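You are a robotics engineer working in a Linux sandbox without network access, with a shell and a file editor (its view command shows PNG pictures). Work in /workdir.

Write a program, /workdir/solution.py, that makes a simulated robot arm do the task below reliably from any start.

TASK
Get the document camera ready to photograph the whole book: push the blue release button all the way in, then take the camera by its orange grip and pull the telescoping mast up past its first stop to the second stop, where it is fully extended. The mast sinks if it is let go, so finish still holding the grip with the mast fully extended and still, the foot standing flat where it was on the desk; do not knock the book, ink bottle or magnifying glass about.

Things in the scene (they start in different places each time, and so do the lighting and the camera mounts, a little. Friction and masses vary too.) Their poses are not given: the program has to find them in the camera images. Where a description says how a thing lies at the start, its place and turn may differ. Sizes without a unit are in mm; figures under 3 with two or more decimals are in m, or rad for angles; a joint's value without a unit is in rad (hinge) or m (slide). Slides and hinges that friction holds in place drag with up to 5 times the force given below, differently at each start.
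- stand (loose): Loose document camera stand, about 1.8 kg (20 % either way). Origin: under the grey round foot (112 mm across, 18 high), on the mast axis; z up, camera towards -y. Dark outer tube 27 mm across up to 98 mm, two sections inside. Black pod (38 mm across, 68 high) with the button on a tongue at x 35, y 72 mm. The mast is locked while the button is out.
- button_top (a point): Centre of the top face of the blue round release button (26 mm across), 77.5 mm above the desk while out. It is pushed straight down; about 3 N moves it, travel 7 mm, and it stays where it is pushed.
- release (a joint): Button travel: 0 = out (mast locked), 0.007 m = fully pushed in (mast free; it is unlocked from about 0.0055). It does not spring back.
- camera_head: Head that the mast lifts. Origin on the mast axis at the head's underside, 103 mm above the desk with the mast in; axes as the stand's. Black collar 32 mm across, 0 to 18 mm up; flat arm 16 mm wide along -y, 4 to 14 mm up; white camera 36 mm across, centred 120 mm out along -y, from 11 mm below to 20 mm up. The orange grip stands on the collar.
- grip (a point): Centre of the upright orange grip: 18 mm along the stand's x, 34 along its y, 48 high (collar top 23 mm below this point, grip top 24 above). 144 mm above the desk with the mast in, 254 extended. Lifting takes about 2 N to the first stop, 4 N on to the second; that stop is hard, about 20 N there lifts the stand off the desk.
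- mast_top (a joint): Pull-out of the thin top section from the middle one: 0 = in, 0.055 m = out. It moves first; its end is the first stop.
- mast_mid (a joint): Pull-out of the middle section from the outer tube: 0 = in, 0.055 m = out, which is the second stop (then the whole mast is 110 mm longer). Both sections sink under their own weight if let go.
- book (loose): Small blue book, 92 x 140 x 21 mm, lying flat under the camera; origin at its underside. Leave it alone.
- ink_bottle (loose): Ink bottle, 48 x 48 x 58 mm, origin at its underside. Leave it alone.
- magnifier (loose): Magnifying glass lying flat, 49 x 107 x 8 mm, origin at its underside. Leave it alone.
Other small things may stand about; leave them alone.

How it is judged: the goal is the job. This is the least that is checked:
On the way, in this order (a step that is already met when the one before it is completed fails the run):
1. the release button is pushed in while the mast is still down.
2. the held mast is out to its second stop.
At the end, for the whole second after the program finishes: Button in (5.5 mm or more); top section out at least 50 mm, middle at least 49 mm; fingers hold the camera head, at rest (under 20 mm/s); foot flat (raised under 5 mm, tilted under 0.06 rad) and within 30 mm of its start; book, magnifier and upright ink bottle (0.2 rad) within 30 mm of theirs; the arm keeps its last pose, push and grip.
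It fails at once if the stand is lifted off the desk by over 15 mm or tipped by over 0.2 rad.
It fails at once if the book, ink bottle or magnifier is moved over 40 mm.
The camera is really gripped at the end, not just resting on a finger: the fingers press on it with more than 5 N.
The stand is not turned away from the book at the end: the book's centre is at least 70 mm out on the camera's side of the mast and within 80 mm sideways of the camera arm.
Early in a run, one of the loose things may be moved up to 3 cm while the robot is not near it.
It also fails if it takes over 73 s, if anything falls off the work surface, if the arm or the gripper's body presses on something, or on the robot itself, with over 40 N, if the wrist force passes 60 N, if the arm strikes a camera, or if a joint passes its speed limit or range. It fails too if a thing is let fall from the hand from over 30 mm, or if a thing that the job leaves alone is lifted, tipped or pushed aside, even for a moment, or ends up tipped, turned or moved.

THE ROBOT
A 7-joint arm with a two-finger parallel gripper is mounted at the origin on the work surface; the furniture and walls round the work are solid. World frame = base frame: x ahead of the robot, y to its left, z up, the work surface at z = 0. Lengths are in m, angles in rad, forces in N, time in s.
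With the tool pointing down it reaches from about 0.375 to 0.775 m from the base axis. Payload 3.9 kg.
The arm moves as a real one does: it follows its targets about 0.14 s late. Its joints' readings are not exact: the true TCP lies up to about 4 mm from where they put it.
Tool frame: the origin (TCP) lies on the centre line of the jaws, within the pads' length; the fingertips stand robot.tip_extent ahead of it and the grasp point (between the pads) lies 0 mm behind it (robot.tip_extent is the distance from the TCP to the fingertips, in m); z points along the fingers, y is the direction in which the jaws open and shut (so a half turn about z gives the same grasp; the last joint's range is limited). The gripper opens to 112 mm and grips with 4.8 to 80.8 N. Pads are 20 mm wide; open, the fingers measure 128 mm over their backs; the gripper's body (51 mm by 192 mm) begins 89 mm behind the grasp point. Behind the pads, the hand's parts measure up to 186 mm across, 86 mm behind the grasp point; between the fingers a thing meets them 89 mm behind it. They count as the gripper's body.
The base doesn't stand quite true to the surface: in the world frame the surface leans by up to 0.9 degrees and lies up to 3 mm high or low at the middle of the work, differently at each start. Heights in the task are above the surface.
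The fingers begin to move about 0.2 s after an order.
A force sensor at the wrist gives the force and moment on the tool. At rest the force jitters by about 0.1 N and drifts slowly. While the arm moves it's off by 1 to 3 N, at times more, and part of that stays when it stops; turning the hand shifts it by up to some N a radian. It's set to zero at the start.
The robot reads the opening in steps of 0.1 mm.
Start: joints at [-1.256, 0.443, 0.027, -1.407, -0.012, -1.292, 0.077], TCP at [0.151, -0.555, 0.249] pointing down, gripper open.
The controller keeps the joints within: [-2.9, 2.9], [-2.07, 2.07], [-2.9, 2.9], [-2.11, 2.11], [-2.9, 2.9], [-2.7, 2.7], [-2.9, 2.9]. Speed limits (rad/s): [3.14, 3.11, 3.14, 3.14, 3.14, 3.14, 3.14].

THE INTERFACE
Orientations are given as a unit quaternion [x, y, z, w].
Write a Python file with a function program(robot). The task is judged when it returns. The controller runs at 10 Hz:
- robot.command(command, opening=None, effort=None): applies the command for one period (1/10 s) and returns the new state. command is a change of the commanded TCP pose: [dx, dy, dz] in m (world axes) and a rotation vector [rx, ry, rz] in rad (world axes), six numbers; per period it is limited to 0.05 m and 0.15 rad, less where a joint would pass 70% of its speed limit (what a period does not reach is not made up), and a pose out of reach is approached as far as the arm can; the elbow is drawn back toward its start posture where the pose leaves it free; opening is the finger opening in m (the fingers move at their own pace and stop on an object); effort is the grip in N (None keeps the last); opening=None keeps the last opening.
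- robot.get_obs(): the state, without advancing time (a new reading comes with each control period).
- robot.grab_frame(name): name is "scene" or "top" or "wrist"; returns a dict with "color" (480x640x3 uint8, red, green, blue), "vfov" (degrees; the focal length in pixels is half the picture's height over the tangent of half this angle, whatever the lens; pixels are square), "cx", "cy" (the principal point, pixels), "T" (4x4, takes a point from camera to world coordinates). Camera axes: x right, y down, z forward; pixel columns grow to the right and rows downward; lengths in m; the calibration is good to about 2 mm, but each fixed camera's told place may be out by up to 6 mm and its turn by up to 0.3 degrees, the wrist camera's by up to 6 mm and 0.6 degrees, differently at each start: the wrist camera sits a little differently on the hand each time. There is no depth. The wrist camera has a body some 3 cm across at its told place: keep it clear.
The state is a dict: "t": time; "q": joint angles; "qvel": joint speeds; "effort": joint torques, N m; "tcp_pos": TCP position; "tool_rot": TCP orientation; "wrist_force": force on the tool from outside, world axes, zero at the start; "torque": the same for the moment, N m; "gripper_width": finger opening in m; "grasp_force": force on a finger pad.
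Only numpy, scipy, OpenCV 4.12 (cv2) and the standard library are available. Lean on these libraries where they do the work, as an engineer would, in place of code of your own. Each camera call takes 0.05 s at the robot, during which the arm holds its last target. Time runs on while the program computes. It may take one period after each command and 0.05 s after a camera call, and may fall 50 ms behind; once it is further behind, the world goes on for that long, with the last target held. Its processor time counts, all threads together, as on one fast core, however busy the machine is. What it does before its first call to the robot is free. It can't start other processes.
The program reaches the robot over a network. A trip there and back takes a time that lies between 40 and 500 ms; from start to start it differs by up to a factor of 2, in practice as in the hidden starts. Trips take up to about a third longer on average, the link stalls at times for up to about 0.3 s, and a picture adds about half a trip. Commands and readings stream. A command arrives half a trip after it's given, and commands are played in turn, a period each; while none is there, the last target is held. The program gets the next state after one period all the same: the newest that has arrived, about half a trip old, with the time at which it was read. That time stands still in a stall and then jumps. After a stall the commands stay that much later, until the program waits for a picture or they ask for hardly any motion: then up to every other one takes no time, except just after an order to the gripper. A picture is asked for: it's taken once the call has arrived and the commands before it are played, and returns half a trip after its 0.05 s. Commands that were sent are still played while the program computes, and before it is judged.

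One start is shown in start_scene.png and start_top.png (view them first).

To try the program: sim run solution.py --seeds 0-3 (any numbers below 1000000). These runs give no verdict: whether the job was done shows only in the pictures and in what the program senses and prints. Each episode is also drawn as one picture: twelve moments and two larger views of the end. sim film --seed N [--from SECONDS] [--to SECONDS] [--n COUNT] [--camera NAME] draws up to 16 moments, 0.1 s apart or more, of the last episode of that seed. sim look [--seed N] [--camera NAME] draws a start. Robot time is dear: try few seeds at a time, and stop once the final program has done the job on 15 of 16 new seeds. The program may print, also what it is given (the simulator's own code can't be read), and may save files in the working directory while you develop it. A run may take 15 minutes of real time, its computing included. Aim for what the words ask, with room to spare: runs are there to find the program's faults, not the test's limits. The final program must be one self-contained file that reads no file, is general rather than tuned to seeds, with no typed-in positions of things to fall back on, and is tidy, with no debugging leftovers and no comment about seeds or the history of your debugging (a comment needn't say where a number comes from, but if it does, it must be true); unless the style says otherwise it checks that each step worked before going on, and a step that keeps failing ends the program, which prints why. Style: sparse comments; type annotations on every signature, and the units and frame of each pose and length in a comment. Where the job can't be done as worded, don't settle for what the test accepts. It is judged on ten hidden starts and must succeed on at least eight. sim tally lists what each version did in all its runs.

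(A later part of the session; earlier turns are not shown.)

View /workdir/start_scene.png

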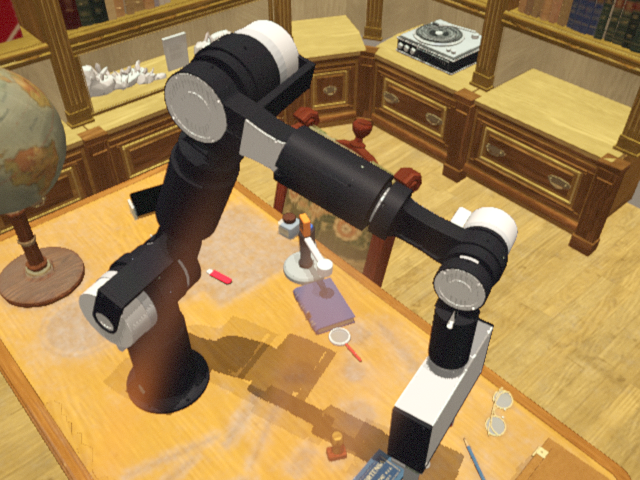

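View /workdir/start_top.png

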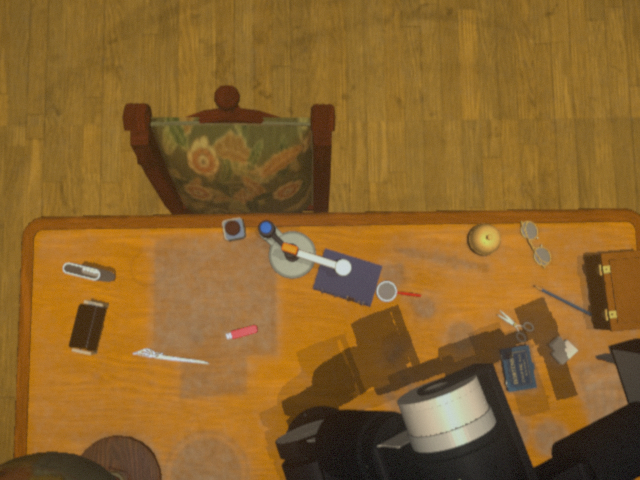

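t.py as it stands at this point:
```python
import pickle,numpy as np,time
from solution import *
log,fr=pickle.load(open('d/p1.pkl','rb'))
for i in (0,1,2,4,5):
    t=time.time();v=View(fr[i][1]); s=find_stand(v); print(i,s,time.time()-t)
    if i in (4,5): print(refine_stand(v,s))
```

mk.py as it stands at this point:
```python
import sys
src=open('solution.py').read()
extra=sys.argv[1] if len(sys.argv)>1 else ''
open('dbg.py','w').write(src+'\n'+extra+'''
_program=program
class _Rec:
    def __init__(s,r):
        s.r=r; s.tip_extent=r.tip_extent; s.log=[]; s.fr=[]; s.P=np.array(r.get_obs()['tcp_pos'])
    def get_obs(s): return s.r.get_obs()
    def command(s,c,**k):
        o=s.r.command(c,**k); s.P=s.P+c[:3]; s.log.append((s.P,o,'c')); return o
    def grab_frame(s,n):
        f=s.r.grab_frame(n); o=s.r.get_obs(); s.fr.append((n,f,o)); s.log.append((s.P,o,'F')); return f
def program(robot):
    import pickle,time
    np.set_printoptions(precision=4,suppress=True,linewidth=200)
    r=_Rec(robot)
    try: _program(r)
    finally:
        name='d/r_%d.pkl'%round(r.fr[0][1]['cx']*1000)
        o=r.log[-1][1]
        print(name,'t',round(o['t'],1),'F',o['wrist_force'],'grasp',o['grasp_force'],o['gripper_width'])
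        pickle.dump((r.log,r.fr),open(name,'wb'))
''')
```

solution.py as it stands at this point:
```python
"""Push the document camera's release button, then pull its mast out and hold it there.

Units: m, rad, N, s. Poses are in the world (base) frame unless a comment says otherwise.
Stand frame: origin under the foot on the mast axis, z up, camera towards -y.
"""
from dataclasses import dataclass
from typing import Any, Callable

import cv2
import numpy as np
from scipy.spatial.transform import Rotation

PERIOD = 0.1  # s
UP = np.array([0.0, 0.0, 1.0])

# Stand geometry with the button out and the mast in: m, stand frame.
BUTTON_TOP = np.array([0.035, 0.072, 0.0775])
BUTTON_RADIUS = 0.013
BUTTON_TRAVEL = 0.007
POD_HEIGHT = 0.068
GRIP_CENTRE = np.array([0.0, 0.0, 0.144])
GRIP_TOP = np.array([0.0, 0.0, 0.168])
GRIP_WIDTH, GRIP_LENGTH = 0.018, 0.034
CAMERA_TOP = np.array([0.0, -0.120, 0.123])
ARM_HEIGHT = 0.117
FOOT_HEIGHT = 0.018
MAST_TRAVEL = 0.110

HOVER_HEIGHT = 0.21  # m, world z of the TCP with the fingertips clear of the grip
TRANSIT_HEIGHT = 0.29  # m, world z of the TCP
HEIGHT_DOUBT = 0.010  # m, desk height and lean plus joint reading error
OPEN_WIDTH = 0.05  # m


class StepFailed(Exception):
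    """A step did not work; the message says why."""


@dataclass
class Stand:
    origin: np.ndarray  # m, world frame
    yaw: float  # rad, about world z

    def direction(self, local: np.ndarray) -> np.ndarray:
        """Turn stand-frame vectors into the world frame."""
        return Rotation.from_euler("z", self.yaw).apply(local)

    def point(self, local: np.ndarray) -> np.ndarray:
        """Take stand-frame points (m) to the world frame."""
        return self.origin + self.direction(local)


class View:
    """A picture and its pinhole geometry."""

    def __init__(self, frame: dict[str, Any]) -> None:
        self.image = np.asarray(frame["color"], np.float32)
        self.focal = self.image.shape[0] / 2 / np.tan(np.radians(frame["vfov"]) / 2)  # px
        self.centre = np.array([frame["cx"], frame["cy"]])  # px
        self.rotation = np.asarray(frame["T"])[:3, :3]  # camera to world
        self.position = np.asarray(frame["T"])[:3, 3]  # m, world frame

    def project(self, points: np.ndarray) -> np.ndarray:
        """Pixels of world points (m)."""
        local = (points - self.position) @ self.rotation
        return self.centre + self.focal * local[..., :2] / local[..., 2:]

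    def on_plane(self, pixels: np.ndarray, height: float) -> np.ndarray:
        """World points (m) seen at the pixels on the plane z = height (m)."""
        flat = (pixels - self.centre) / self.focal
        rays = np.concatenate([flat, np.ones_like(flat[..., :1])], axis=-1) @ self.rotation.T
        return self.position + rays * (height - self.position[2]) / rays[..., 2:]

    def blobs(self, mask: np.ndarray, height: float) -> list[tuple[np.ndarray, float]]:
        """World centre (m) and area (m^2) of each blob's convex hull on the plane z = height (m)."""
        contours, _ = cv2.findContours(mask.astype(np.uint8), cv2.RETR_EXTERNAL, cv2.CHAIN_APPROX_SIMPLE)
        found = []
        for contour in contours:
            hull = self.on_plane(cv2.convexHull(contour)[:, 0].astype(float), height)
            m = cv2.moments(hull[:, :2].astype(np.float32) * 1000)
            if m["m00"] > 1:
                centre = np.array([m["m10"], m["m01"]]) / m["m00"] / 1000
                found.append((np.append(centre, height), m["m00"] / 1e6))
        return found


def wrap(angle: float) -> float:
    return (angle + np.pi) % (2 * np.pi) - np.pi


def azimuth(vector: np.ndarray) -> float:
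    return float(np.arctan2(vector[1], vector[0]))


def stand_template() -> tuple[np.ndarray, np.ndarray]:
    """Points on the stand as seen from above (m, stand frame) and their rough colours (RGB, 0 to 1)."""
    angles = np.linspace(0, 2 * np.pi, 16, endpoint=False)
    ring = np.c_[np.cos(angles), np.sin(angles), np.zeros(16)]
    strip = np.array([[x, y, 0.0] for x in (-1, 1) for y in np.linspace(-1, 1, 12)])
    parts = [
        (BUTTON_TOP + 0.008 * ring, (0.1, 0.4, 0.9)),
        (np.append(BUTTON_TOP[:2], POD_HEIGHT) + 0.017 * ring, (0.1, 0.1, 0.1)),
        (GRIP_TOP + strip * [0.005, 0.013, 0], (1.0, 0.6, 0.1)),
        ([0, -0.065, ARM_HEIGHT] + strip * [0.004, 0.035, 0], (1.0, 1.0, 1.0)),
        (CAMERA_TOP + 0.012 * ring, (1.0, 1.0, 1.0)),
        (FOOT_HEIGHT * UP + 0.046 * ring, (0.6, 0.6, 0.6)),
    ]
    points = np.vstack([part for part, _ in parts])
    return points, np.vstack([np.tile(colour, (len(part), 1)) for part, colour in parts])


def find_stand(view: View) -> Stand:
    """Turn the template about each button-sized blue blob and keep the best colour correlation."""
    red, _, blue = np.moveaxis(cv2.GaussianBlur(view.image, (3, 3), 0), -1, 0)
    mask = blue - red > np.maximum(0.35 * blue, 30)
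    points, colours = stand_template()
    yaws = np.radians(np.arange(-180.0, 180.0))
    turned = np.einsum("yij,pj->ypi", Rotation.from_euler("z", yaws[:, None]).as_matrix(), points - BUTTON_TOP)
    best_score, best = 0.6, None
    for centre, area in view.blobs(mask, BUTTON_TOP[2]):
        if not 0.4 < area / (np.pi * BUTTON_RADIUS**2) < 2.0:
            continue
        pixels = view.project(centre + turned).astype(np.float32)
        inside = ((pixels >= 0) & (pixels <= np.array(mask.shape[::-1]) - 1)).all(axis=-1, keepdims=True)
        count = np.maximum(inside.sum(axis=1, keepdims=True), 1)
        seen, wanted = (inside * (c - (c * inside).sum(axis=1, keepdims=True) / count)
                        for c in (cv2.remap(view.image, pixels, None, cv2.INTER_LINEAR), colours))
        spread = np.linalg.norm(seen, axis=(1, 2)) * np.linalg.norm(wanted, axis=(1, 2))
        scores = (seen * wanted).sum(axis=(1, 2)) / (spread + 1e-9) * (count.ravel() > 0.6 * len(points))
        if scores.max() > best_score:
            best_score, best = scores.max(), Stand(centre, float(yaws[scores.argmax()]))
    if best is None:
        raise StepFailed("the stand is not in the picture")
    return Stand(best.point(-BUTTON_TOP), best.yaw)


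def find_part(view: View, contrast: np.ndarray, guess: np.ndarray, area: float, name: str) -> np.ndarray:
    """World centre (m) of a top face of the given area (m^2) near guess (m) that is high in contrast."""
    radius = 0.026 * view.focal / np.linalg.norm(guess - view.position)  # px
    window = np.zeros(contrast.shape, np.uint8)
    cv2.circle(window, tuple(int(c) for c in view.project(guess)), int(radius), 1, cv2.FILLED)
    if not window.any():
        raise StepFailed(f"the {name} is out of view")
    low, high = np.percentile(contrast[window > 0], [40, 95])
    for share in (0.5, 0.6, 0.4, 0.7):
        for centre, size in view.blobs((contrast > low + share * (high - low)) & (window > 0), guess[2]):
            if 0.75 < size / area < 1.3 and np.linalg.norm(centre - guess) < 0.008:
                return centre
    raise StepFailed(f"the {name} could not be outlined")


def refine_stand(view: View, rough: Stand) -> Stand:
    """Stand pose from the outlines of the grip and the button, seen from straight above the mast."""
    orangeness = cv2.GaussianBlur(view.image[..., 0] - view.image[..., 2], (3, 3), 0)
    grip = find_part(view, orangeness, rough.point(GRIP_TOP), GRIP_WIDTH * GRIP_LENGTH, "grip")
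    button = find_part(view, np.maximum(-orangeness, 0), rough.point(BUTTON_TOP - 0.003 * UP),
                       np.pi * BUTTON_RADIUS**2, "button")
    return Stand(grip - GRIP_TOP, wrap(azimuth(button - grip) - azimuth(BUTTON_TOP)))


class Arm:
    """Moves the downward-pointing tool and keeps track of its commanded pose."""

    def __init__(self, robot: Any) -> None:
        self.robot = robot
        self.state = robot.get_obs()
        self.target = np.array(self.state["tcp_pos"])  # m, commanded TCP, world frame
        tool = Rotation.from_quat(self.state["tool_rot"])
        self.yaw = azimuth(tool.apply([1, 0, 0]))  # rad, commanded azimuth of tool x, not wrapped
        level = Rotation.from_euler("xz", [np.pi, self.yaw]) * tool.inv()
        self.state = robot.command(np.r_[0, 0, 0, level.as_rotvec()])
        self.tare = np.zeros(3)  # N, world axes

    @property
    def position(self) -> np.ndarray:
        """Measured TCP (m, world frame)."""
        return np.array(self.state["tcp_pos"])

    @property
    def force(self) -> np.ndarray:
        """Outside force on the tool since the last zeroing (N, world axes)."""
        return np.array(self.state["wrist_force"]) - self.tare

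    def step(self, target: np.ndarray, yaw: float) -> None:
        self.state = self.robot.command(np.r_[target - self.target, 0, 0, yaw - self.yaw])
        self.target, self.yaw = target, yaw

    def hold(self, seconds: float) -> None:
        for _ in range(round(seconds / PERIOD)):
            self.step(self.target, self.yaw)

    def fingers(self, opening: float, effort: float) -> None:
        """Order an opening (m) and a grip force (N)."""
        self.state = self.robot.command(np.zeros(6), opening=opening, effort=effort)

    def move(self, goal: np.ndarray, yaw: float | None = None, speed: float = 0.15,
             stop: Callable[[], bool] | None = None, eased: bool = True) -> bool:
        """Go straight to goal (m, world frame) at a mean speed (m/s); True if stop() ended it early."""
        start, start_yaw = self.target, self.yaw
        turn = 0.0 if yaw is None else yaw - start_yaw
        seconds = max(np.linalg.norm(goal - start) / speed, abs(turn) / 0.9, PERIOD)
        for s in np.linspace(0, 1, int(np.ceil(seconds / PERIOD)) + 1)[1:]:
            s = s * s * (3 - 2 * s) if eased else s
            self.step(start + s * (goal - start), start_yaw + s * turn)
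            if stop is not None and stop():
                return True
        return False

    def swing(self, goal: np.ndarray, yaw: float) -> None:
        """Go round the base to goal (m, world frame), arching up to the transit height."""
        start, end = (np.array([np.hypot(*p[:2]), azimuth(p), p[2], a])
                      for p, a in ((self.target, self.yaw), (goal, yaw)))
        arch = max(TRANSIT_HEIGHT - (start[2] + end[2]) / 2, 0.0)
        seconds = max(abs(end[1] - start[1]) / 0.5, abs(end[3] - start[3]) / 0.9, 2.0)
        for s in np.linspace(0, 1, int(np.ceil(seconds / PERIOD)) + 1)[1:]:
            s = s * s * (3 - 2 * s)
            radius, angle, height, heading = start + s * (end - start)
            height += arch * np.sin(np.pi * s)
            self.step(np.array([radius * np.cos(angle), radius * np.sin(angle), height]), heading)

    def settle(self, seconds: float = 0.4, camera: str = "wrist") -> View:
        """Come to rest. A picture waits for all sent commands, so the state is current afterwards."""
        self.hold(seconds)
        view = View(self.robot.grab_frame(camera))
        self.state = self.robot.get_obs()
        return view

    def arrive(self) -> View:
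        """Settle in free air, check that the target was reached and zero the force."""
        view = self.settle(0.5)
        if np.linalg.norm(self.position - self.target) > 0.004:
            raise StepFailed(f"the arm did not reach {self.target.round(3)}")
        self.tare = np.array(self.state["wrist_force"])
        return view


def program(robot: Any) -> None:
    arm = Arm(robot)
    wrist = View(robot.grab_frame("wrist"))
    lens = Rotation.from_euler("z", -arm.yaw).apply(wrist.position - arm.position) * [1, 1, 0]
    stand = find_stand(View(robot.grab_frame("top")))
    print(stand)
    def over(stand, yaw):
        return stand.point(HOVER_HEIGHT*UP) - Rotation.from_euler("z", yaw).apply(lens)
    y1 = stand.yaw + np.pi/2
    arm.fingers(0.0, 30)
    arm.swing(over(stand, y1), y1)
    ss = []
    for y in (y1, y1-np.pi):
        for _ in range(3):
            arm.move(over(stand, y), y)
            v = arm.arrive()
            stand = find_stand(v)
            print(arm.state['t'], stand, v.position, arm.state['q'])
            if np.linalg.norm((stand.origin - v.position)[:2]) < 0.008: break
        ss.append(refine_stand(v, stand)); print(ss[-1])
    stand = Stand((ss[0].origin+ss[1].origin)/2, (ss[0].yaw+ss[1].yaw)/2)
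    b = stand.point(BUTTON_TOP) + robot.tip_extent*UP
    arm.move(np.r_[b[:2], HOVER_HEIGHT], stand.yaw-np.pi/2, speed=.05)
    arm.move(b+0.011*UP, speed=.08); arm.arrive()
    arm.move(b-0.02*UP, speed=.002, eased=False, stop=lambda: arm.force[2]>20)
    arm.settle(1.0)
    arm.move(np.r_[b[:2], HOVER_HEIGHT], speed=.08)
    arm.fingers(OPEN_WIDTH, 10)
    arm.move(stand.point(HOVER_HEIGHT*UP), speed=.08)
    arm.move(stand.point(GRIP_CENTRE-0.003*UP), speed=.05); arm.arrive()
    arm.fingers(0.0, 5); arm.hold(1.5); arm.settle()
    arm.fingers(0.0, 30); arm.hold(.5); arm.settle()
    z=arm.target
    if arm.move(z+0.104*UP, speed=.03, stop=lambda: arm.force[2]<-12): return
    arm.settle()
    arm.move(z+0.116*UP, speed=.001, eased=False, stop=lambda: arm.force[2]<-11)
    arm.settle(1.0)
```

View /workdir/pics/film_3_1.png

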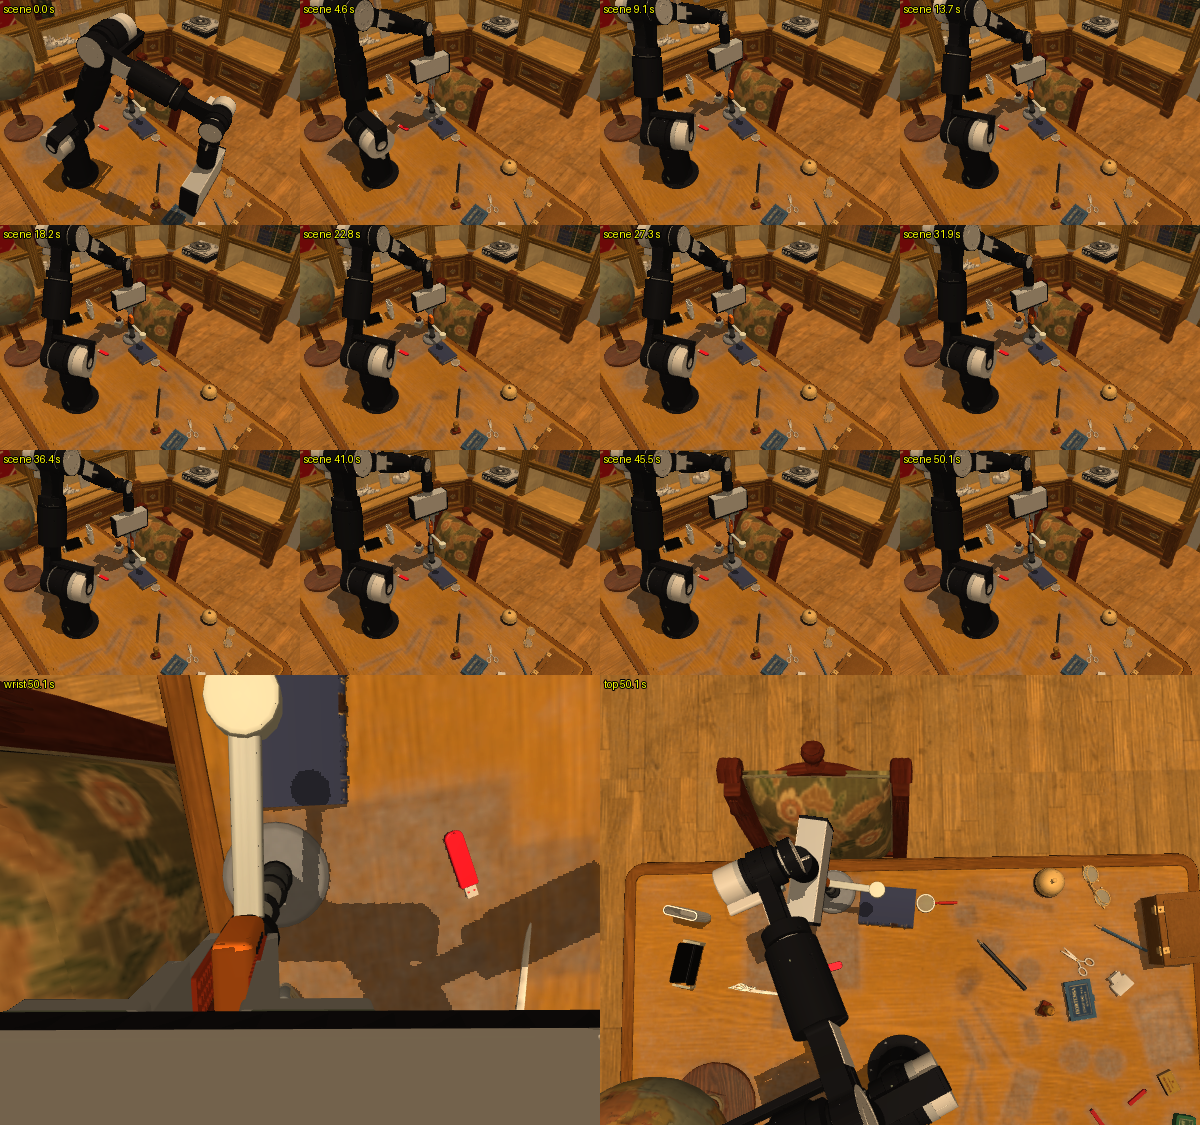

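```bash
cd /workdir; python3 - <<'E'
s=open('solution.py').read()
s=s[:s.index('class Arm:')]
a=s.index('HOVER_HEIGHT ='); b=s.index('@dataclass')
s=s[:a]+'''LOOK_HEIGHT = 0.24  # m, world z of the TCP for pictures
CLEAR_HEIGHT = 0.20  # m, world z of the TCP with the fingertips above the grip
TRANSIT_HEIGHT = 0.29  # m, world z of the TCP
HEIGHT_DOUBT = 0.010  # m, desk height and lean plus joint reading error
OPEN_WIDTH = 0.05  # m

TOUCH_FORCE = 1.5  # N
PRESS_FORCE = 20.0  # N, above the stiffest button's drag
GRIP_FORCE = 20.0  # N
PULL_LIMIT = 11.0  # N, below the lightest stand's weight
STOP_RISE = 2.0  # N, pull beyond the mast's drag that marks the second stop
SIDE_STIFFNESS = 7000.0  # N/m, hand against the held mast


class StepFailed(Exception):
    """A step did not work; the message says why."""


'''+s[b:]
s=s.replace("radius = 0.026 *","radius = 0.028 *").replace("centre - guess) < 0.008","centre - guess) < 0.012")
s+='''class Arm:
    """Moves the downward-pointing tool and keeps track of its commanded pose."""

    def __init__(self, robot: Any) -> None:
        self.robot = robot
        wrist = View(robot.grab_frame("wrist"))
        self.state = robot.get_obs()
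        self.target = self.position  # m, commanded TCP, world frame
        self.tare = np.zeros(3)  # N, world axes
        tool = Rotation.from_quat(self.state["tool_rot"])
        self.yaw = azimuth(tool.apply([1, 0, 0]))  # rad, commanded azimuth of tool x, not wrapped
        self.lens = tool.inv().apply(wrist.position - self.position)  # m, wrist camera, tool frame
        self.state = robot.command(np.r_[0, 0, 0, (pointing_down(self.yaw) * tool.inv()).as_rotvec()])

    @property
    def position(self) -> np.ndarray:
        """Measured TCP (m, world frame)."""
        return np.array(self.state["tcp_pos"])

    @property
    def force(self) -> np.ndarray:
        """Outside force on the tool since the last arrival (N, world axes)."""
        return np.array(self.state["wrist_force"]) - self.tare

    @property
    def pull(self) -> float:
        """Upward pull of the hand on what it holds (N)."""
        return -float(self.force[2])

    def step(self, target: np.ndarray, yaw: float) -> None:
        """Command a TCP position (m, world frame) and yaw (rad) for one period."""
        self.state = self.robot.command(np.r_[target - self.target, 0, 0, yaw - self.yaw])
        self.target, self.yaw = target, yaw

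    def creep(self, speed: float) -> None:
        """One period of vertical motion (m/s, up is positive)."""
        self.step(self.target + speed * PERIOD * UP, self.yaw)

    def fingers(self, opening: float, effort: float) -> None:
        """Order an opening (m) and a grip force (N)."""
        self.state = self.robot.command(np.zeros(6), opening=opening, effort=effort)

    def move(self, goal: np.ndarray, speed: float, yaw: float | None = None, limit: float = np.inf) -> None:
        """Go straight to goal (m, world frame) at a mean speed (m/s) within a force limit (N)."""
        start, start_yaw = self.target, self.yaw
        turn = 0.0 if yaw is None else yaw - start_yaw
        for s in eased(max(np.linalg.norm(goal - start) / speed, abs(turn) / TURN_RATE, 0.4)):
            self.step(start + s * (goal - start), start_yaw + s * turn)
            if abs(self.force[2]) > limit:
                force, here = self.force[2], self.position
                self.move(here, speed)
                raise StepFailed(f"a force of {force:.1f} N blocked the hand at {here.round(3)}")

    def swing(self, goal: np.ndarray, yaw: float) -> None:
        """Go round the base to goal (m, world frame), arching up to the transit height."""
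        start, end = (np.array([np.hypot(*p[:2]), azimuth(p), p[2], a])
                      for p, a in ((self.target, self.yaw), (goal, yaw)))
        arch = max(TRANSIT_HEIGHT - (start[2] + end[2]) / 2, 0.0)
        for s in eased(max(abs(end[1] - start[1]) / 0.5, abs(end[3] - start[3]) / TURN_RATE, 2.0)):
            radius, angle, height, heading = start + s * (end - start)
            height += arch * np.sin(np.pi * s)
            self.step(np.array([radius * np.cos(angle), radius * np.sin(angle), height]), heading)

    def settle(self, seconds: float = 0.4) -> View:
        """Come to rest. A picture waits for all sent commands, so the state is current afterwards."""
        for _ in range(round(seconds / PERIOD)):
            self.step(self.target, self.yaw)
        view = View(self.robot.grab_frame("wrist"))
        self.state = self.robot.get_obs()
        return view

    def arrive(self) -> View:
        """Settle in free air, check that the target was reached and zero the force."""
        view = self.settle(0.5)
        twist = (Rotation.from_quat(self.state["tool_rot"]) * pointing_down(self.yaw).inv()).magnitude()
        if np.linalg.norm(self.position - self.target) > 0.005 or twist > 0.04:
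            raise StepFailed(f"the arm did not reach {self.target.round(3)}")
        self.tare = np.array(self.state["wrist_force"])
        return view

    def above(self, stand: Stand, yaw: float) -> np.ndarray:
        """TCP (m, world frame) that puts the wrist camera over the mast at the given hand yaw (rad)."""
        return np.append((stand.origin - pointing_down(yaw).apply(self.lens))[:2], LOOK_HEIGHT)


def sight_stand(robot: Any) -> Stand:
    """Rough stand pose from the top camera."""
    for _ in range(3):
        try:
            return find_stand(View(robot.grab_frame("top")))
        except StepFailed as failure:
            reason = failure
    raise StepFailed(f"top camera: {reason}")


def look_down(arm: Arm, stand: Stand, yaw: float) -> Stand:
    """Centre the wrist camera over the mast and measure the stand, camera mount error included."""
    reason = "it would not centre over the mast"
    for _ in range(5):
        arm.move(arm.above(stand, yaw), 0.08, yaw)
        view = arm.arrive()
        try:
            stand = find_stand(view)
            if np.linalg.norm((stand.origin - view.position)[:2]) < 0.015:
                stand = refine_stand(view, stand)
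                if np.linalg.norm((stand.origin - view.position)[:2]) < 0.008:
                    return stand
        except StepFailed as failure:
            reason = str(failure)
    raise StepFailed(f"wrist camera: {reason}")


def survey(arm: Arm, rough: Stand) -> tuple[Stand, np.ndarray]:
    """Stand pose and the wrist camera's error (m, world axes) at the hand yaw this ends in.

    The mount error turns with the hand, so it cancels between two looks half a turn apart.
    """
    facing = azimuth(rough.origin)
    first_yaw, work_yaw = (facing + wrap(rough.yaw + side * np.pi / 2 - facing) for side in (1, -1))
    arm.swing(arm.above(rough, first_yaw), first_yaw)
    for _ in range(2):
        first = look_down(arm, rough, first_yaw)
        rough = second = look_down(arm, first, work_yaw + wrap(first.yaw - np.pi / 2 - work_yaw))
        error, turn = (second.origin - first.origin) / 2, wrap(second.yaw - first.yaw)
        if np.linalg.norm(error) < 0.013 and abs(turn) < 0.06:
            return Stand(first.origin + error, first.yaw + turn / 2), error
    raise StepFailed("the two looks at the stand disagree")


def jaw_yaw(arm: Arm, stand: Stand) -> float:
    """Hand yaw (rad) with the jaws along the stand's x; the hand's body then passes beside the grip."""
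    return arm.yaw + wrap(stand.yaw - np.pi / 2 - arm.yaw)


def press_button(arm: Arm, stand: Stand) -> float:
    """Push the button to its end stop with shut fingers; returns the desk's felt height (m, world z)."""
    touch = stand.point(BUTTON_TOP) + arm.robot.tip_extent * UP  # m, TCP on the raised button
    arm.fingers(0.0, GRIP_FORCE)
    arm.move(np.append(touch[:2], CLEAR_HEIGHT), 0.08, jaw_yaw(arm, stand))
    arm.move(touch + HEIGHT_DOUBT * UP, 0.07, limit=PRESS_FORCE)
    arm.arrive()
    lowest = touch[2] - BUTTON_TRAVEL - HEIGHT_DOUBT - 0.005
    while arm.force[2] < PRESS_FORCE and arm.target[2] > lowest:
        arm.creep(-0.004 if arm.force[2] < TOUCH_FORCE else -0.002)
    arm.settle(0.2)
    pressed, desk = arm.force[2] > 0.85 * PRESS_FORCE, arm.position[2] + BUTTON_TRAVEL - touch[2]
    arm.move(arm.target + 0.008 * UP, 0.01)
    arm.move(np.append(touch[:2], CLEAR_HEIGHT), 0.09)
    if not pressed or abs(desk) > HEIGHT_DOUBT + 0.003:
        raise StepFailed("the button's end stop was not felt where it should be")
    return float(desk)


def check_grip(arm: Arm) -> None:
    width, force = arm.state["gripper_width"], arm.state["grasp_force"]
    if abs(width - GRIP_WIDTH) > 0.003 or force < GRIP_FORCE / 2:
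        raise StepFailed(f"the grip is not held (opening {width * 1000:.1f} mm, {force:.1f} N)")


def relieve(arm: Arm, seconds: float = 0.4) -> None:
    """Settle, then give way to any side load so that the stand is neither tipped nor dragged."""
    arm.settle(seconds)
    for _ in range(2):
        side = arm.force * [1, 1, 0]
        if np.linalg.norm(side) < 3.5:
            return
        arm.move(arm.target + np.clip(side / SIDE_STIFFNESS, -0.0015, 0.0015), 0.005)
        arm.settle(0.3)


def take_grip(arm: Arm, stand: Stand, desk: float) -> None:
    """Close on the grip's flat sides, softly at first; desk is the desk's height (m, world z)."""
    grasp = stand.point(GRIP_CENTRE) + (desk - 0.002) * UP  # m, TCP
    arm.move(np.append(grasp[:2], CLEAR_HEIGHT), 0.08, jaw_yaw(arm, stand))
    arm.move(grasp, 0.04, limit=PULL_LIMIT)
    arm.arrive()
    arm.fingers(0.0, 5.0)
    relieve(arm, 0.9)
    arm.fingers(0.0, GRIP_FORCE)
    relieve(arm, 0.6)
    check_grip(arm)


def check_unlocked(arm: Arm) -> None:
    """Lift a little: a locked mast would bring the stand's whole weight with it."""
    start = arm.target
    arm.move(start + 0.004 * UP, 0.006)
    arm.settle()
    if arm.pull > PULL_LIMIT:
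        arm.move(start, 0.006)
        raise StepFailed("the mast is still locked")


def release_and_grip(arm: Arm, stand: Stand, camera_error: np.ndarray) -> float:
    """Unlock the mast and take hold of it; returns the TCP's height with the mast in (m, world z)."""
    for _ in range(2):
        try:
            desk = press_button(arm, stand)
            arm.fingers(OPEN_WIDTH, GRIP_FORCE)
            seen = look_down(arm, Stand(stand.origin + camera_error, stand.yaw), arm.yaw)
            stand = Stand(seen.origin - camera_error, seen.yaw)
            take_grip(arm, stand, desk)
            bottom = float(arm.position[2])
            check_unlocked(arm)
            return bottom
        except StepFailed as failure:
            reason = failure
            print(f"Letting go: {failure}")
            arm.fingers(OPEN_WIDTH, GRIP_FORCE)
            arm.settle(0.8)
            arm.move(np.append(arm.target[:2], CLEAR_HEIGHT), 0.08)
    raise reason


def extend_mast(arm: Arm, bottom: float) -> None:
    """Pull to the second stop and stay there; bottom is the TCP's height with the mast in (m, world z)."""
    for lift in (MAST_TRAVEL * 0.7, MAST_TRAVEL - 0.002):
        arm.move(arm.target + (bottom + lift - arm.position[2]) * UP, 0.022, limit=PULL_LIMIT + 2)
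        relieve(arm)
        check_grip(arm)
    sag = arm.target[2] - arm.position[2]  # m, commanded minus measured height under the mast's load
    drag = arm.pull
    while arm.pull < min(drag + STOP_RISE, PULL_LIMIT):
        if arm.position[2] > bottom + MAST_TRAVEL + 0.006 or arm.target[2] > bottom + MAST_TRAVEL + 0.010:
            raise StepFailed("the second stop was not felt")
        arm.creep(0.0006)
    stop = arm.position[2]
    if stop < bottom + MAST_TRAVEL - 0.0025:
        raise StepFailed(f"the mast sticks at {(stop - bottom) * 1000:.1f} mm")

    # The servo goes on winding up against the hard stop, so take back the overrun.
    arm.step(np.append(arm.target[:2], stop + sag - 0.0002), arm.yaw)
    for _ in range(5):
        arm.settle(1.2)
        if arm.pull < min(drag + STOP_RISE + 1, PULL_LIMIT):
            break
        arm.step(arm.target - 0.0003 * UP, arm.yaw)
    else:
        raise StepFailed(f"the pull on the stand stays at {arm.pull:.1f} N")
    check_grip(arm)
    if arm.position[2] < stop - 0.002:
        raise StepFailed("the mast did not stay at the second stop")
    print(f"Holding the mast {(arm.position[2] - bottom) * 1000:.1f} mm out with {arm.pull:.1f} N.")


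def program(robot: Any) -> None:
    try:
        arm = Arm(robot)
        stand, camera_error = survey(arm, sight_stand(robot))
        extend_mast(arm, release_and_grip(arm, stand, camera_error))
    except StepFailed as failure:
        print(f"Stopped: {failure}")
'''
s=s.replace('''def stand_template()''','''def pointing_down(yaw: float) -> Rotation:
    """Tool orientation in the world with tool x at the given azimuth (rad)."""
    return Rotation.from_euler("xz", [np.pi, yaw])


def eased(seconds: float) -> np.ndarray:
    """Progress from 0 to 1 at each control period, starting and ending at rest."""
    s = np.linspace(0, 1, int(np.ceil(seconds / PERIOD)) + 1)[1:]
    return s * s * (3 - 2 * s)


def stand_template()''').replace("from typing import Any, Callable","from typing import Any").replace("OPEN_WIDTH = 0.05  # m\n","OPEN_WIDTH = 0.05  # m\nTURN_RATE = 0.9  # rad/s, mean\n")
open('solution.py','w').write(s)
E
cat > hook.txt <<'E'
def _w(name):
    f=globals()[name]
    def g(*a,**k):
        r=f(*a,**k); arm=a[0]
        print(name,'t=%.1f'%arm.state['t'],r,'F',arm.force); return r
    globals()[name]=g
for _n in ('survey','press_button','take_grip','check_unlocked','look_down'): _w(_n)
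E
python3 mk.py "$(cat hook.txt)"; sim run dbg.py --seeds 0,2,3
```

```text
seed 0: ran (48.03 s)
  peaks (forces smoothed over 0.04 s; joint_speed as a share of its limit): {'wrist_N': 30.25, 'joint_speed': 0.45}
  printed:
    look_down t=6.1 Stand(origin=array([ 0.4429, -0.0108,  0.    ]), yaw=-0.3053248671059503) F [0. 0. 0.]
    look_down t=10.4 Stand(origin=array([ 0.4452, -0.003 ,  0.    ]), yaw=-0.3236805780438603) F [0. 0. 0.]
    survey t=10.4 (Stand(origin=array([ 0.4441, -0.0069,  0.    ]), yaw=-0.3145027225749053), array([0.0011, 0.0039, 0.    ])) F [0. 0. 0.]
    press_button t=23.3 0.0001892393858855812 F [ 0.1617  0.2225 -0.0148]
    look_down t=24.8 Stand(origin=array([ 0.4455, -0.0031,  0.    ]), yaw=-0.32569062180280994) F [0. 0. 0.]
    take_grip t=30.7 None F [-3.192  -0.2932  6.5778]
    check_unlocked t=32.1 None F [ 2.9169 -1.8516 -1.8042]
    Holding the mast 109.7 mm out with 1.4 N.
    d/r_321082.pkl t 46.6 F [-1.7019 -1.0301 -1.2674] grasp 20.01159131526947 0.017982
seed 2: ran (49.71 s, 0.07 s of it while the program computed)
  peaks (forces smoothed over 0.04 s; joint_speed as a share of its limit): {'wrist_N': 25.18, 'joint_speed': 0.45}
  printed:
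    look_down t=6.2 Stand(origin=array([ 0.4544,  0.0185, -0.    ]), yaw=0.09714289352834538) F [0. 0. 0.]
    look_down t=11.7 Stand(origin=array([ 0.4514,  0.0278, -0.    ]), yaw=0.10548297215747748) F [0. 0. 0.]
    survey t=11.7 (Stand(origin=array([ 0.4529,  0.0231, -0.    ]), yaw=0.10131293284291143), array([-0.0015,  0.0046,  0.    ])) F [0. 0. 0.]
    press_button t=24.8 -0.0020642649952232195 F [0.0344 0.0137 0.072 ]
    look_down t=26.3 Stand(origin=array([ 0.4513,  0.0277, -0.    ]), yaw=0.10855567244272457) F [0. 0. 0.]
    take_grip t=32.1 None F [-0.5847 -1.2115  5.7989]
    check_unlocked t=33.5 None F [-1.0833 -0.1632 -1.9185]
    Holding the mast 109.8 mm out with 1.5 N.
    d/r_321082.pkl t 48.3 F [ 1.2015  0.2487 -1.3966] grasp 20.007181763648987 0.017871
seed 3: ran (16.84 s)
  peaks (forces smoothed over 0.04 s; joint_speed as a share of its limit): {'wrist_N': 1.07, 'joint_speed': 0.46}
  printed:
    look_down t=5.3 Stand(origin=array([ 0.443 , -0.0213, -0.    ]), yaw=0.1188639012790258) F [0. 0. 0.]
    Stopped: wrist camera: it would not centre over the mast
    d/r_321082.pkl t 15.4 F [-0.1841 -0.3152 -0.4118] grasp 0.0 0.11211
seed 0 drawn, picture: /workdir/pics/film_6_0.png
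seed 2 drawn, picture: /workdir/pics/film_6_2.png
seed 3 drawn, picture: /workdir/pics/film_6_3.png
3 run
```

```bash
cd /workdir; mv d/r_321082.pkl d/r_s3.pkl; sed -i "s/round(r.fr\[0\]\[1\]\['cx'\]\*1000)/(int(r.fr[0][1]['color'].astype(int).sum())%100000)/" mk.py; cat > t.py <<'E'
import pickle,numpy as np,sys
from solution import *
np.set_printoptions(precision=4,suppress=True,linewidth=200)
log,fr=pickle.load(open(sys.argv[1],'rb'))
ims=[]
for n,f,o in fr[1:9]:
    v=View(f); im=f['color'][...,::-1].copy()
    try:
        s=find_stand(v); print(n,o['t'],v.position,s,o['q'])
        for p in v.project(s.point(stand_template()[0])): cv2.circle(im,tuple(int(c) for c in p),1,(0,255,0),-1)
        if n=='wrist': print('   ',refine_stand(v,s))
    except StepFailed as e: print(e)
    ims.append(im)
cv2.imwrite('m.png',np.vstack([np.hstack(ims[i:i+2]) for i in (0,2)]))
E
python3 t.py d/r_s3.pkl
```

View /workdir/m.png

```text
top 0.5833 [ 0.2917 -0.0101  1.4392] Stand(origin=array([ 0.459 ,  0.0262, -0.    ]), yaw=0.08726646259971647) [-1.2561  0.4435  0.0275 -1.408  -0.0121 -1.2916  0.077 ]
wrist 5.0667 [0.459  0.0256 0.4219] Stand(origin=array([0.455 , 0.0176, 0.    ]), yaw=0.10471975511965978) [-0.2242  0.146   0.251  -1.8383 -0.038  -1.162  -1.6185]
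    Stand(origin=array([ 0.4546,  0.0187, -0.    ]), yaw=0.09783364839945685)
wrist 6.25 [0.4547 0.0181 0.4219] Stand(origin=array([0.4548, 0.0176, 0.    ]), yaw=0.10471975511965978) [-0.1537  0.1539  0.15   -1.8285 -0.0235 -1.161  -1.654 ]
    Stand(origin=array([ 0.4544,  0.0185, -0.    ]), yaw=0.09714289352834538)
wrist 10.5333 [0.4558 0.0198 0.421 ] Stand(origin=array([0.4511, 0.0265, 0.    ]), yaw=0.10471975511965978) [ 0.3894  0.297  -0.1636 -1.6627  0.0501 -1.1873  1.6875]
    Stand(origin=array([ 0.4514,  0.0275, -0.    ]), yaw=0.10616427903889747)
wrist 11.7083 [0.4512 0.0288 0.422 ] Stand(origin=array([0.4511, 0.0267, 0.    ]), yaw=0.10471975511965978) [ 0.3877  0.2825 -0.1298 -1.6758  0.0377 -1.1873  1.7177]
    Stand(origin=array([ 0.4514,  0.0278, -0.    ]), yaw=0.10548297215747748)
wrist 14.6917 [0.4635 0.0314 0.2802] Stand(origin=array([0.452, 0.023, 0.   ]), yaw=0.12217304763960307) [ 0.342   0.462  -0.0811 -1.836   0.0482 -0.8461  1.7065]
    Stand(origin=array([ 0.4528,  0.0281, -0.    ]), yaw=0.11315171288882153)
the stand is not in the picture
wrist 26.3083 [0.4513 0.0281 0.4221] Stand(origin=array([0.4502, 0.0258, 0.    ]), yaw=0.10471975511965978) [ 0.334   0.2682 -0.065  -1.6891  0.0175 -1.1848  1.7331]
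    Stand(origin=array([ 0.4513,  0.0277, -0.    ]), yaw=0.10855567244272457)
```

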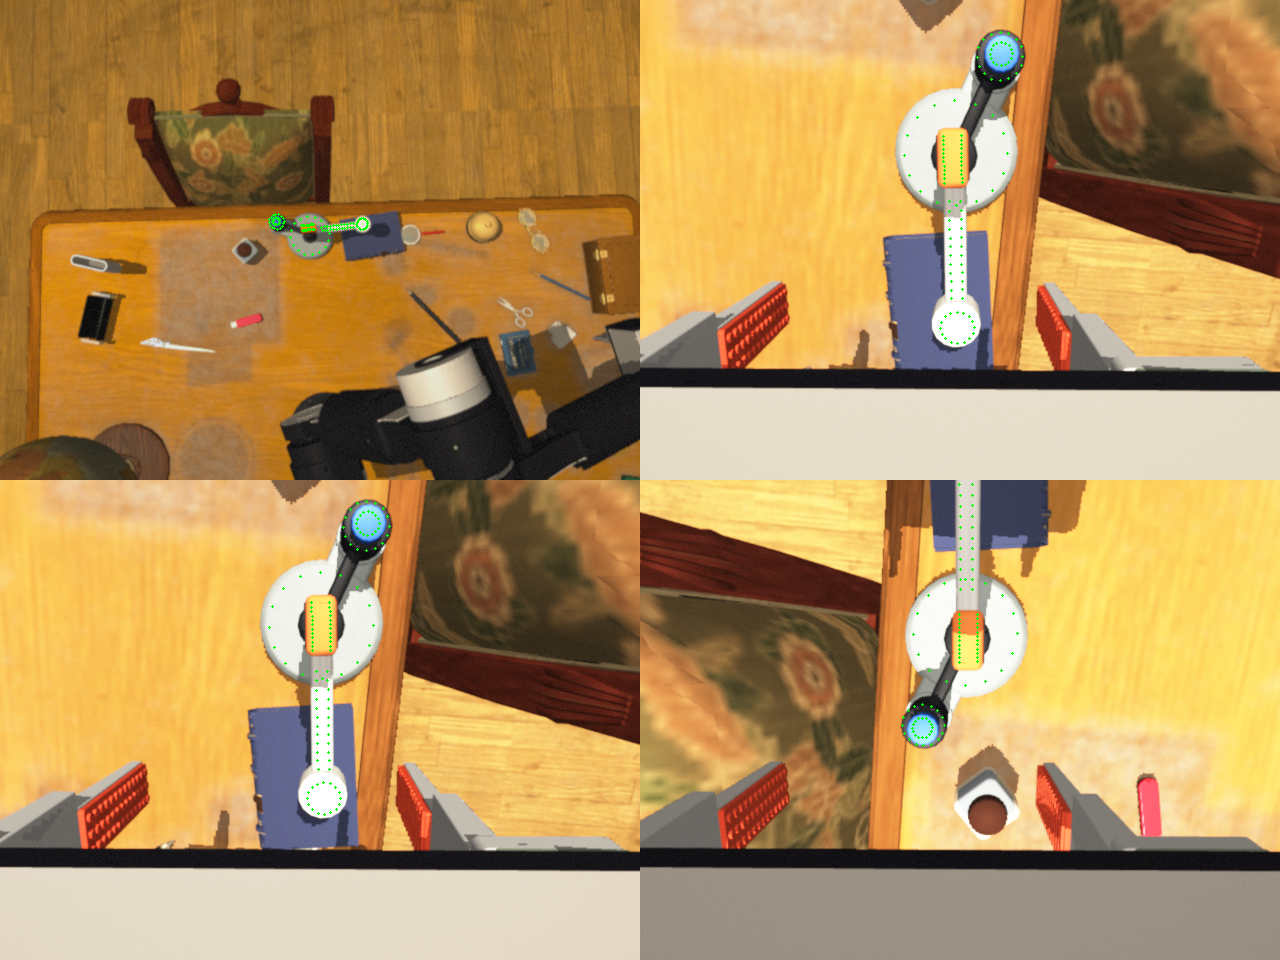

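```bash
cd /workdir; mv d/r_s3.pkl d/r_s2.pkl; python3 mk.py "$(cat hook.txt)"; sim run dbg.py --seeds 3; python3 t.py $(ls -t d/r_*.pkl | head -1)
```

View /workdir/m.png

```text
seed 3: ran (16.84 s)
  peaks (forces smoothed over 0.04 s; joint_speed as a share of its limit): {'wrist_N': 1.07, 'joint_speed': 0.46}
  printed:
    look_down t=5.3 Stand(origin=array([ 0.443 , -0.0213, -0.    ]), yaw=0.1188639012790258) F [0. 0. 0.]
    Stopped: wrist camera: it would not centre over the mast
    d/r_36580.pkl t 15.4 F [-0.1841 -0.3152 -0.4118] grasp 0.0 0.11211
seed 3 drawn, picture: /workdir/pics/film_7_3.png
1 run
top 0.6583 [ 0.2894 -0.0018  1.4308] Stand(origin=array([ 0.4462, -0.0242,  0.    ]), yaw=0.10471975511965978) [-1.2561  0.4435  0.0275 -1.408  -0.0121 -1.2916  0.077 ]
wrist 5.2917 [ 0.4462 -0.0247  0.4219] Stand(origin=array([ 0.443 , -0.0223,  0.    ]), yaw=0.12217304763960307) [-0.321   0.1417  0.227  -1.8433 -0.0333 -1.1605 -1.7583]
    Stand(origin=array([ 0.443 , -0.0213, -0.    ]), yaw=0.1188639012790258)
wrist 9.625 [ 0.4435 -0.0197  0.4214] Stand(origin=array([ 0.4937, -0.0215,  0.    ]), yaw=0.7330382858376184) [ 0.2883  0.2492 -0.1261 -1.7202  0.0345 -1.1746  1.6046]
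the grip could not be outlined
wrist 11.1583 [ 0.4942 -0.0214  0.4214] Stand(origin=array([ 0.4475, -0.0214,  0.    ]), yaw=0.13962634015954636) [ 0.2251  0.3416 -0.0794 -1.5919  0.0268 -1.2106  1.5917]
    Stand(origin=array([ 0.4481, -0.0205, -0.    ]), yaw=0.14823488879005708)
wrist 12.5833 [ 0.4474 -0.0214  0.4222] Stand(origin=array([ 0.495 , -0.0213,  0.    ]), yaw=0.7504915783575618) [ 0.2551  0.2478 -0.0892 -1.7177  0.0216 -1.177   1.6123]
the grip could not be outlined
wrist 14.0167 [ 0.4953 -0.0213  0.4214] Stand(origin=array([ 0.4476, -0.0214,  0.    ]), yaw=0.13962634015954636) [ 0.2073  0.3388 -0.0557 -1.5936  0.0183 -1.2109  1.599 ]
    Stand(origin=array([ 0.4483, -0.0204, -0.    ]), yaw=0.15101989103712476)
wrist 15.45 [ 0.4475 -0.0213  0.4223] Stand(origin=array([ 0.4951, -0.0211,  0.    ]), yaw=0.7504915783575618) [ 0.2404  0.2443 -0.0711 -1.7206  0.0172 -1.1768  1.6164]
the grip could not be outlined
```

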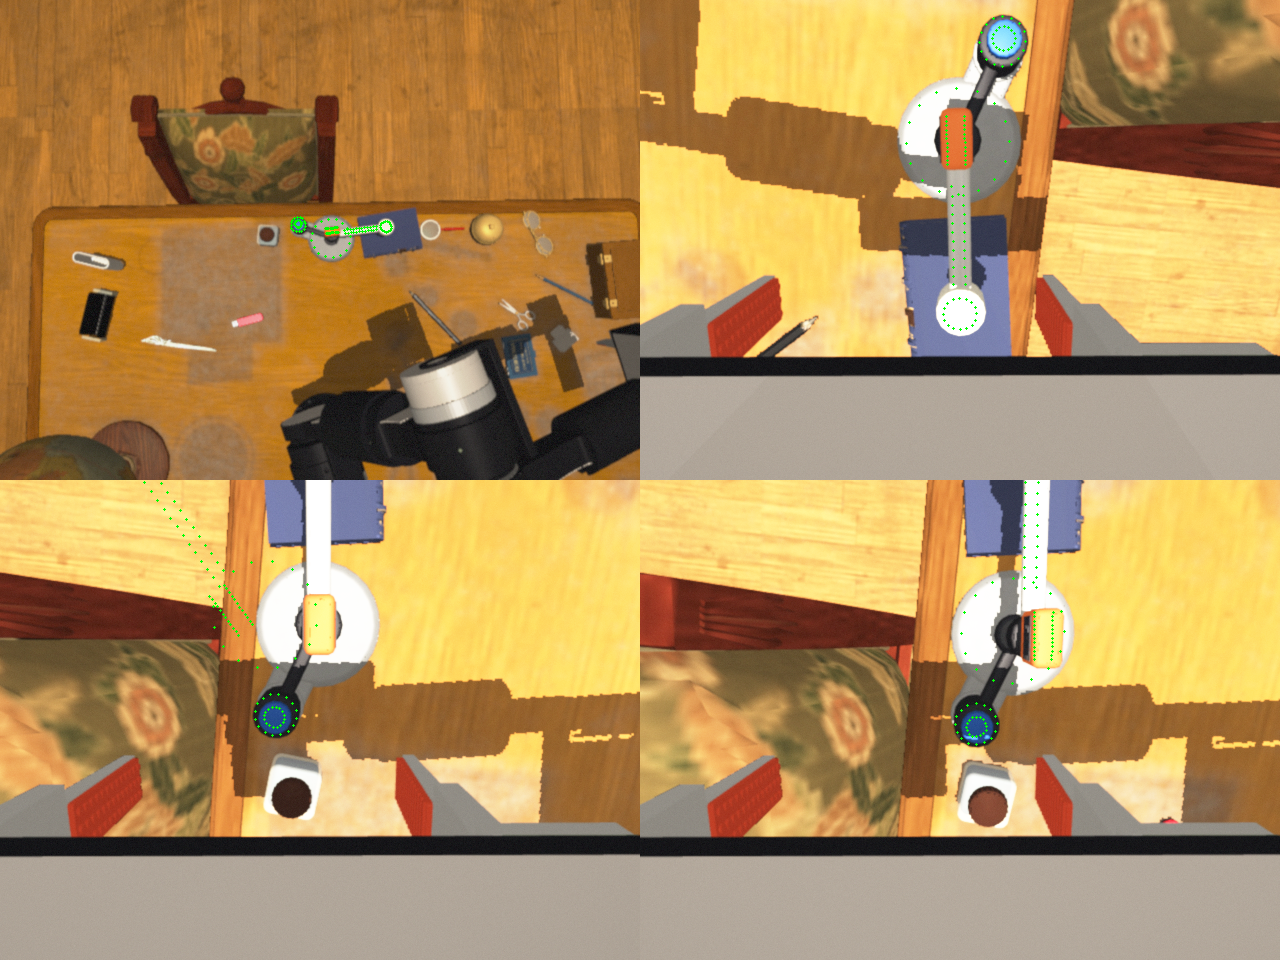

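```bash
cd /workdir; python3 - <<'E'
s=open('solution.py').read()
a=s.index('def stand_template'); b=s.index('def find_part')
s=s[:a]+'''def stand_template() -> tuple[np.ndarray, np.ndarray]:
    """Points on the stand as seen from above (m, stand frame) and their rough (warmth, brightness)."""
    angles = np.linspace(0, 2 * np.pi, 16, endpoint=False)
    ring = np.c_[np.cos(angles), np.sin(angles), np.zeros(16)]
    strip = np.array([[x, y, 0.0] for x in (-1, 1) for y in np.linspace(-1, 1, 12)])
    parts = [
        (BUTTON_TOP + 0.008 * ring, (-0.5, 0.5)),
        (np.append(BUTTON_TOP[:2], POD_HEIGHT) + 0.017 * ring, (0.0, 0.1)),
        (GRIP_TOP + strip * [0.005, 0.013, 0], (0.5, 0.7)),
        ([0, -0.065, ARM_HEIGHT] + strip * [0.004, 0.035, 0], (0.0, 1.0)),
        (CAMERA_TOP + 0.012 * ring, (0.0, 1.0)),
        (FOOT_HEIGHT * UP + 0.048 * ring, (0.0, 0.7)),
        (FOOT_HEIGHT * UP + 0.038 * ring, (0.0, 0.7)),
    ]
    points = np.vstack([part for part, _ in parts])
    return points, np.vstack([np.tile(look, (len(part), 1)) for part, look in parts])


def find_stand(view: View, expected: Stand | None = None) -> Stand:
    """Turn the template about each button-sized blue blob and keep the best correlation."""
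    image = cv2.GaussianBlur(view.image, (3, 3), 0)
    red, blue = image[..., 0], image[..., 2]
    warmth = (red - blue) / (red + blue + 40)
    looks = np.dstack([warmth, image.mean(axis=2) / 255])
    weights = np.array([1.0, 0.3])  # shadows change brightness far more than warmth
    points, wanted_looks = stand_template()
    yaws = np.radians(np.arange(-180.0, 180.0)) if expected is None else expected.yaw + np.radians(np.arange(-20, 21))
    turned = (points - BUTTON_TOP) @ Rotation.from_euler("z", yaws[:, None]).inv().as_matrix()
    best_score, best = 0.7, None
    for centre, area in view.blobs(warmth < -0.17, BUTTON_TOP[2]):
        if not 0.4 < area / (np.pi * BUTTON_RADIUS**2) < 2.0:
            continue
        pixels = view.project(centre + turned).astype(np.float32)
        inside = ((pixels >= 0) & (pixels <= np.array(warmth.shape[::-1]) - 1)).all(axis=-1, keepdims=True)
        count = np.maximum(inside.sum(axis=1, keepdims=True), 1)
        seen, wanted = (weights * inside * (c - (c * inside).sum(axis=1, keepdims=True) / count)
                        for c in (cv2.remap(looks, pixels, None, cv2.INTER_LINEAR), wanted_looks))
        spread = np.linalg.norm(seen, axis=(1, 2)) * np.linalg.norm(wanted, axis=(1, 2))
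        scores = (seen * wanted).sum(axis=(1, 2)) / (spread + 1e-9) * (count.ravel() > 0.6 * len(points))
        if scores.max() > best_score:
            best_score, best = scores.max(), Stand(centre, wrap(float(yaws[scores.argmax()])))
    if best is None:
        raise StepFailed("the stand is not in the picture")
    return Stand(best.point(-BUTTON_TOP), best.yaw)


'''+s[b:]
s=s.replace("            stand = find_stand(view)\n","            stand = find_stand(view, stand)\n")
open('solution.py','w').write(s)
E
cat > ev.py <<'E'
import pickle,numpy as np,sys,glob,cv2
src=open('solution.py').read().replace("        if scores.max() > best_score:","        DBG.append((scores,yaws,area/(np.pi*BUTTON_RADIUS**2)))\n        if scores.max() > best_score:")
DBG=[]; exec(src)
np.set_printoptions(precision=4,suppress=True,linewidth=200)
def one(tag,f,ref):
    v=View(f); DBG.clear()
    try:
        s=find_stand(v)
        i=int(np.argmax([d[0].max() for d in DBG])); sc,y,ar=DBG[i]
        far=np.abs(wrap(y-y[sc.argmax()]))>0.15
        oth=max([d[0].max() for j,d in enumerate(DBG) if j!=i]+[0])
        t='%s score %.2f far %.2f other %.2f area %.2f yaw %.3f %s'%(tag,sc.max(),sc[far].max(),oth,ar,s.yaw,s.origin[:2])
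        if ref:
            r=refine_stand(v,s); t+=' -> %.3f %s'%(r.yaw,r.origin[:2])
        print(t)
    except StepFailed as e: print(tag,'FAIL',e,[round(d[0].max(),2) for d in DBG])
files=sys.argv[1:] or sorted(glob.glob('d/r_*.pkl'))+['d/p1.pkl']
for p in files:
    log,fr=pickle.load(open(p,'rb'))
    for n,f,o in fr:
        if n=='top': one(p+' top',f,0); top=f
        elif n=='wrist' and .38<f['T'][2,3]<.43 and 1<o['t']<38 and o['gripper_width']>.03: one('   w %.1f'%o['t'],f,1)
if not sys.argv[1:]:
  for p in ['start_top.png']+['pics/look_%d.png'%i for i in range(1,7)]: one(p,dict(top,color=cv2.imread(p)[...,::-1]),0)
E
python3 ev.py
```

```text
d/r_36580.pkl top score 0.98 far 0.81 other 0.00 area 0.94 yaw 0.105 [ 0.4462 -0.0242]
   w 5.3 score 0.93 far 0.79 other 0.00 area 1.00 yaw 0.122 [ 0.4431 -0.0222] -> 0.119 [ 0.443  -0.0213]
   w 9.6 score 0.95 far 0.81 other 0.00 area 1.08 yaw 0.140 [ 0.4468 -0.0208] -> 0.110 [ 0.4448 -0.0197]
   w 11.2 score 0.94 far 0.80 other 0.00 area 1.09 yaw 0.140 [ 0.4475 -0.0213] -> 0.148 [ 0.4481 -0.0205]
   w 12.6 score 0.95 far 0.81 other 0.00 area 1.08 yaw 0.140 [ 0.4469 -0.0208] -> 0.111 [ 0.4447 -0.0199]
   w 14.0 score 0.93 far 0.80 other 0.00 area 1.09 yaw 0.140 [ 0.4475 -0.0213] -> 0.151 [ 0.4483 -0.0204]
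   w 15.4 score 0.95 far 0.81 other 0.00 area 1.08 yaw 0.140 [ 0.447  -0.0208] -> 0.111 [ 0.4449 -0.0199]
d/r_s2.pkl top score 0.97 far 0.81 other 0.00 area 1.03 yaw 0.087 [0.459  0.0262]
   w 5.1 score 0.97 far 0.84 other 0.00 area 1.01 yaw 0.105 [0.4549 0.0176] -> 0.098 [0.4546 0.0187]
   w 6.2 score 0.97 far 0.83 other 0.00 area 1.02 yaw 0.105 [0.4548 0.0175] -> 0.097 [0.4544 0.0185]
   w 10.5 score 0.93 far 0.76 other 0.00 area 1.03 yaw 0.087 [0.4498 0.0269] -> 0.106 [0.4514 0.0275]
   w 11.7 score 0.94 far 0.75 other 0.00 area 1.03 yaw 0.105 [0.451  0.0266] -> 0.105 [0.4514 0.0278]
   w 26.3 score 0.94 far 0.75 other 0.00 area 0.94 yaw 0.105 [0.4502 0.0258] -> 0.109 [0.4513 0.0277]
d/p1.pkl top score 0.96 far 0.77 other 0.00 area 1.13 yaw -0.140 [0.4484 0.1703]
   w 7.9 FAIL the grip could not be outlined [np.float64(0.91)]
   w 9.4 score 0.90 far 0.75 other 0.00 area 1.17 yaw -0.157 [0.4531 0.1652] -> -0.129 [0.4545 0.163 ]
start_top.png score 0.97 far 0.75 other 0.00 area 0.85 yaw -0.314 [0.4004 0.0619]
pics/look_1.png score 0.96 far 0.78 other 0.00 area 1.13 yaw -0.140 [0.4484 0.1703]
pics/look_2.png score 0.96 far 0.81 other 0.00 area 0.99 yaw 0.122 [0.4422 0.0191]
pics/look_3.png score 0.95 far 0.81 other 0.00 area 0.90 yaw 0.105 [ 0.434  -0.0292]
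pics/look_4.png score 0.97 far 0.79 other 0.00 area 1.09 yaw 0.035 [0.3735 0.0974]
pics/look_5.png score 0.93 far 0.80 other 0.00 area 0.97 yaw -0.122 [0.4064 0.1303]
pics/look_6.png score 0.94 far 0.78 other 0.00 area 0.91 yaw -0.035 [0.4487 0.1804]
```

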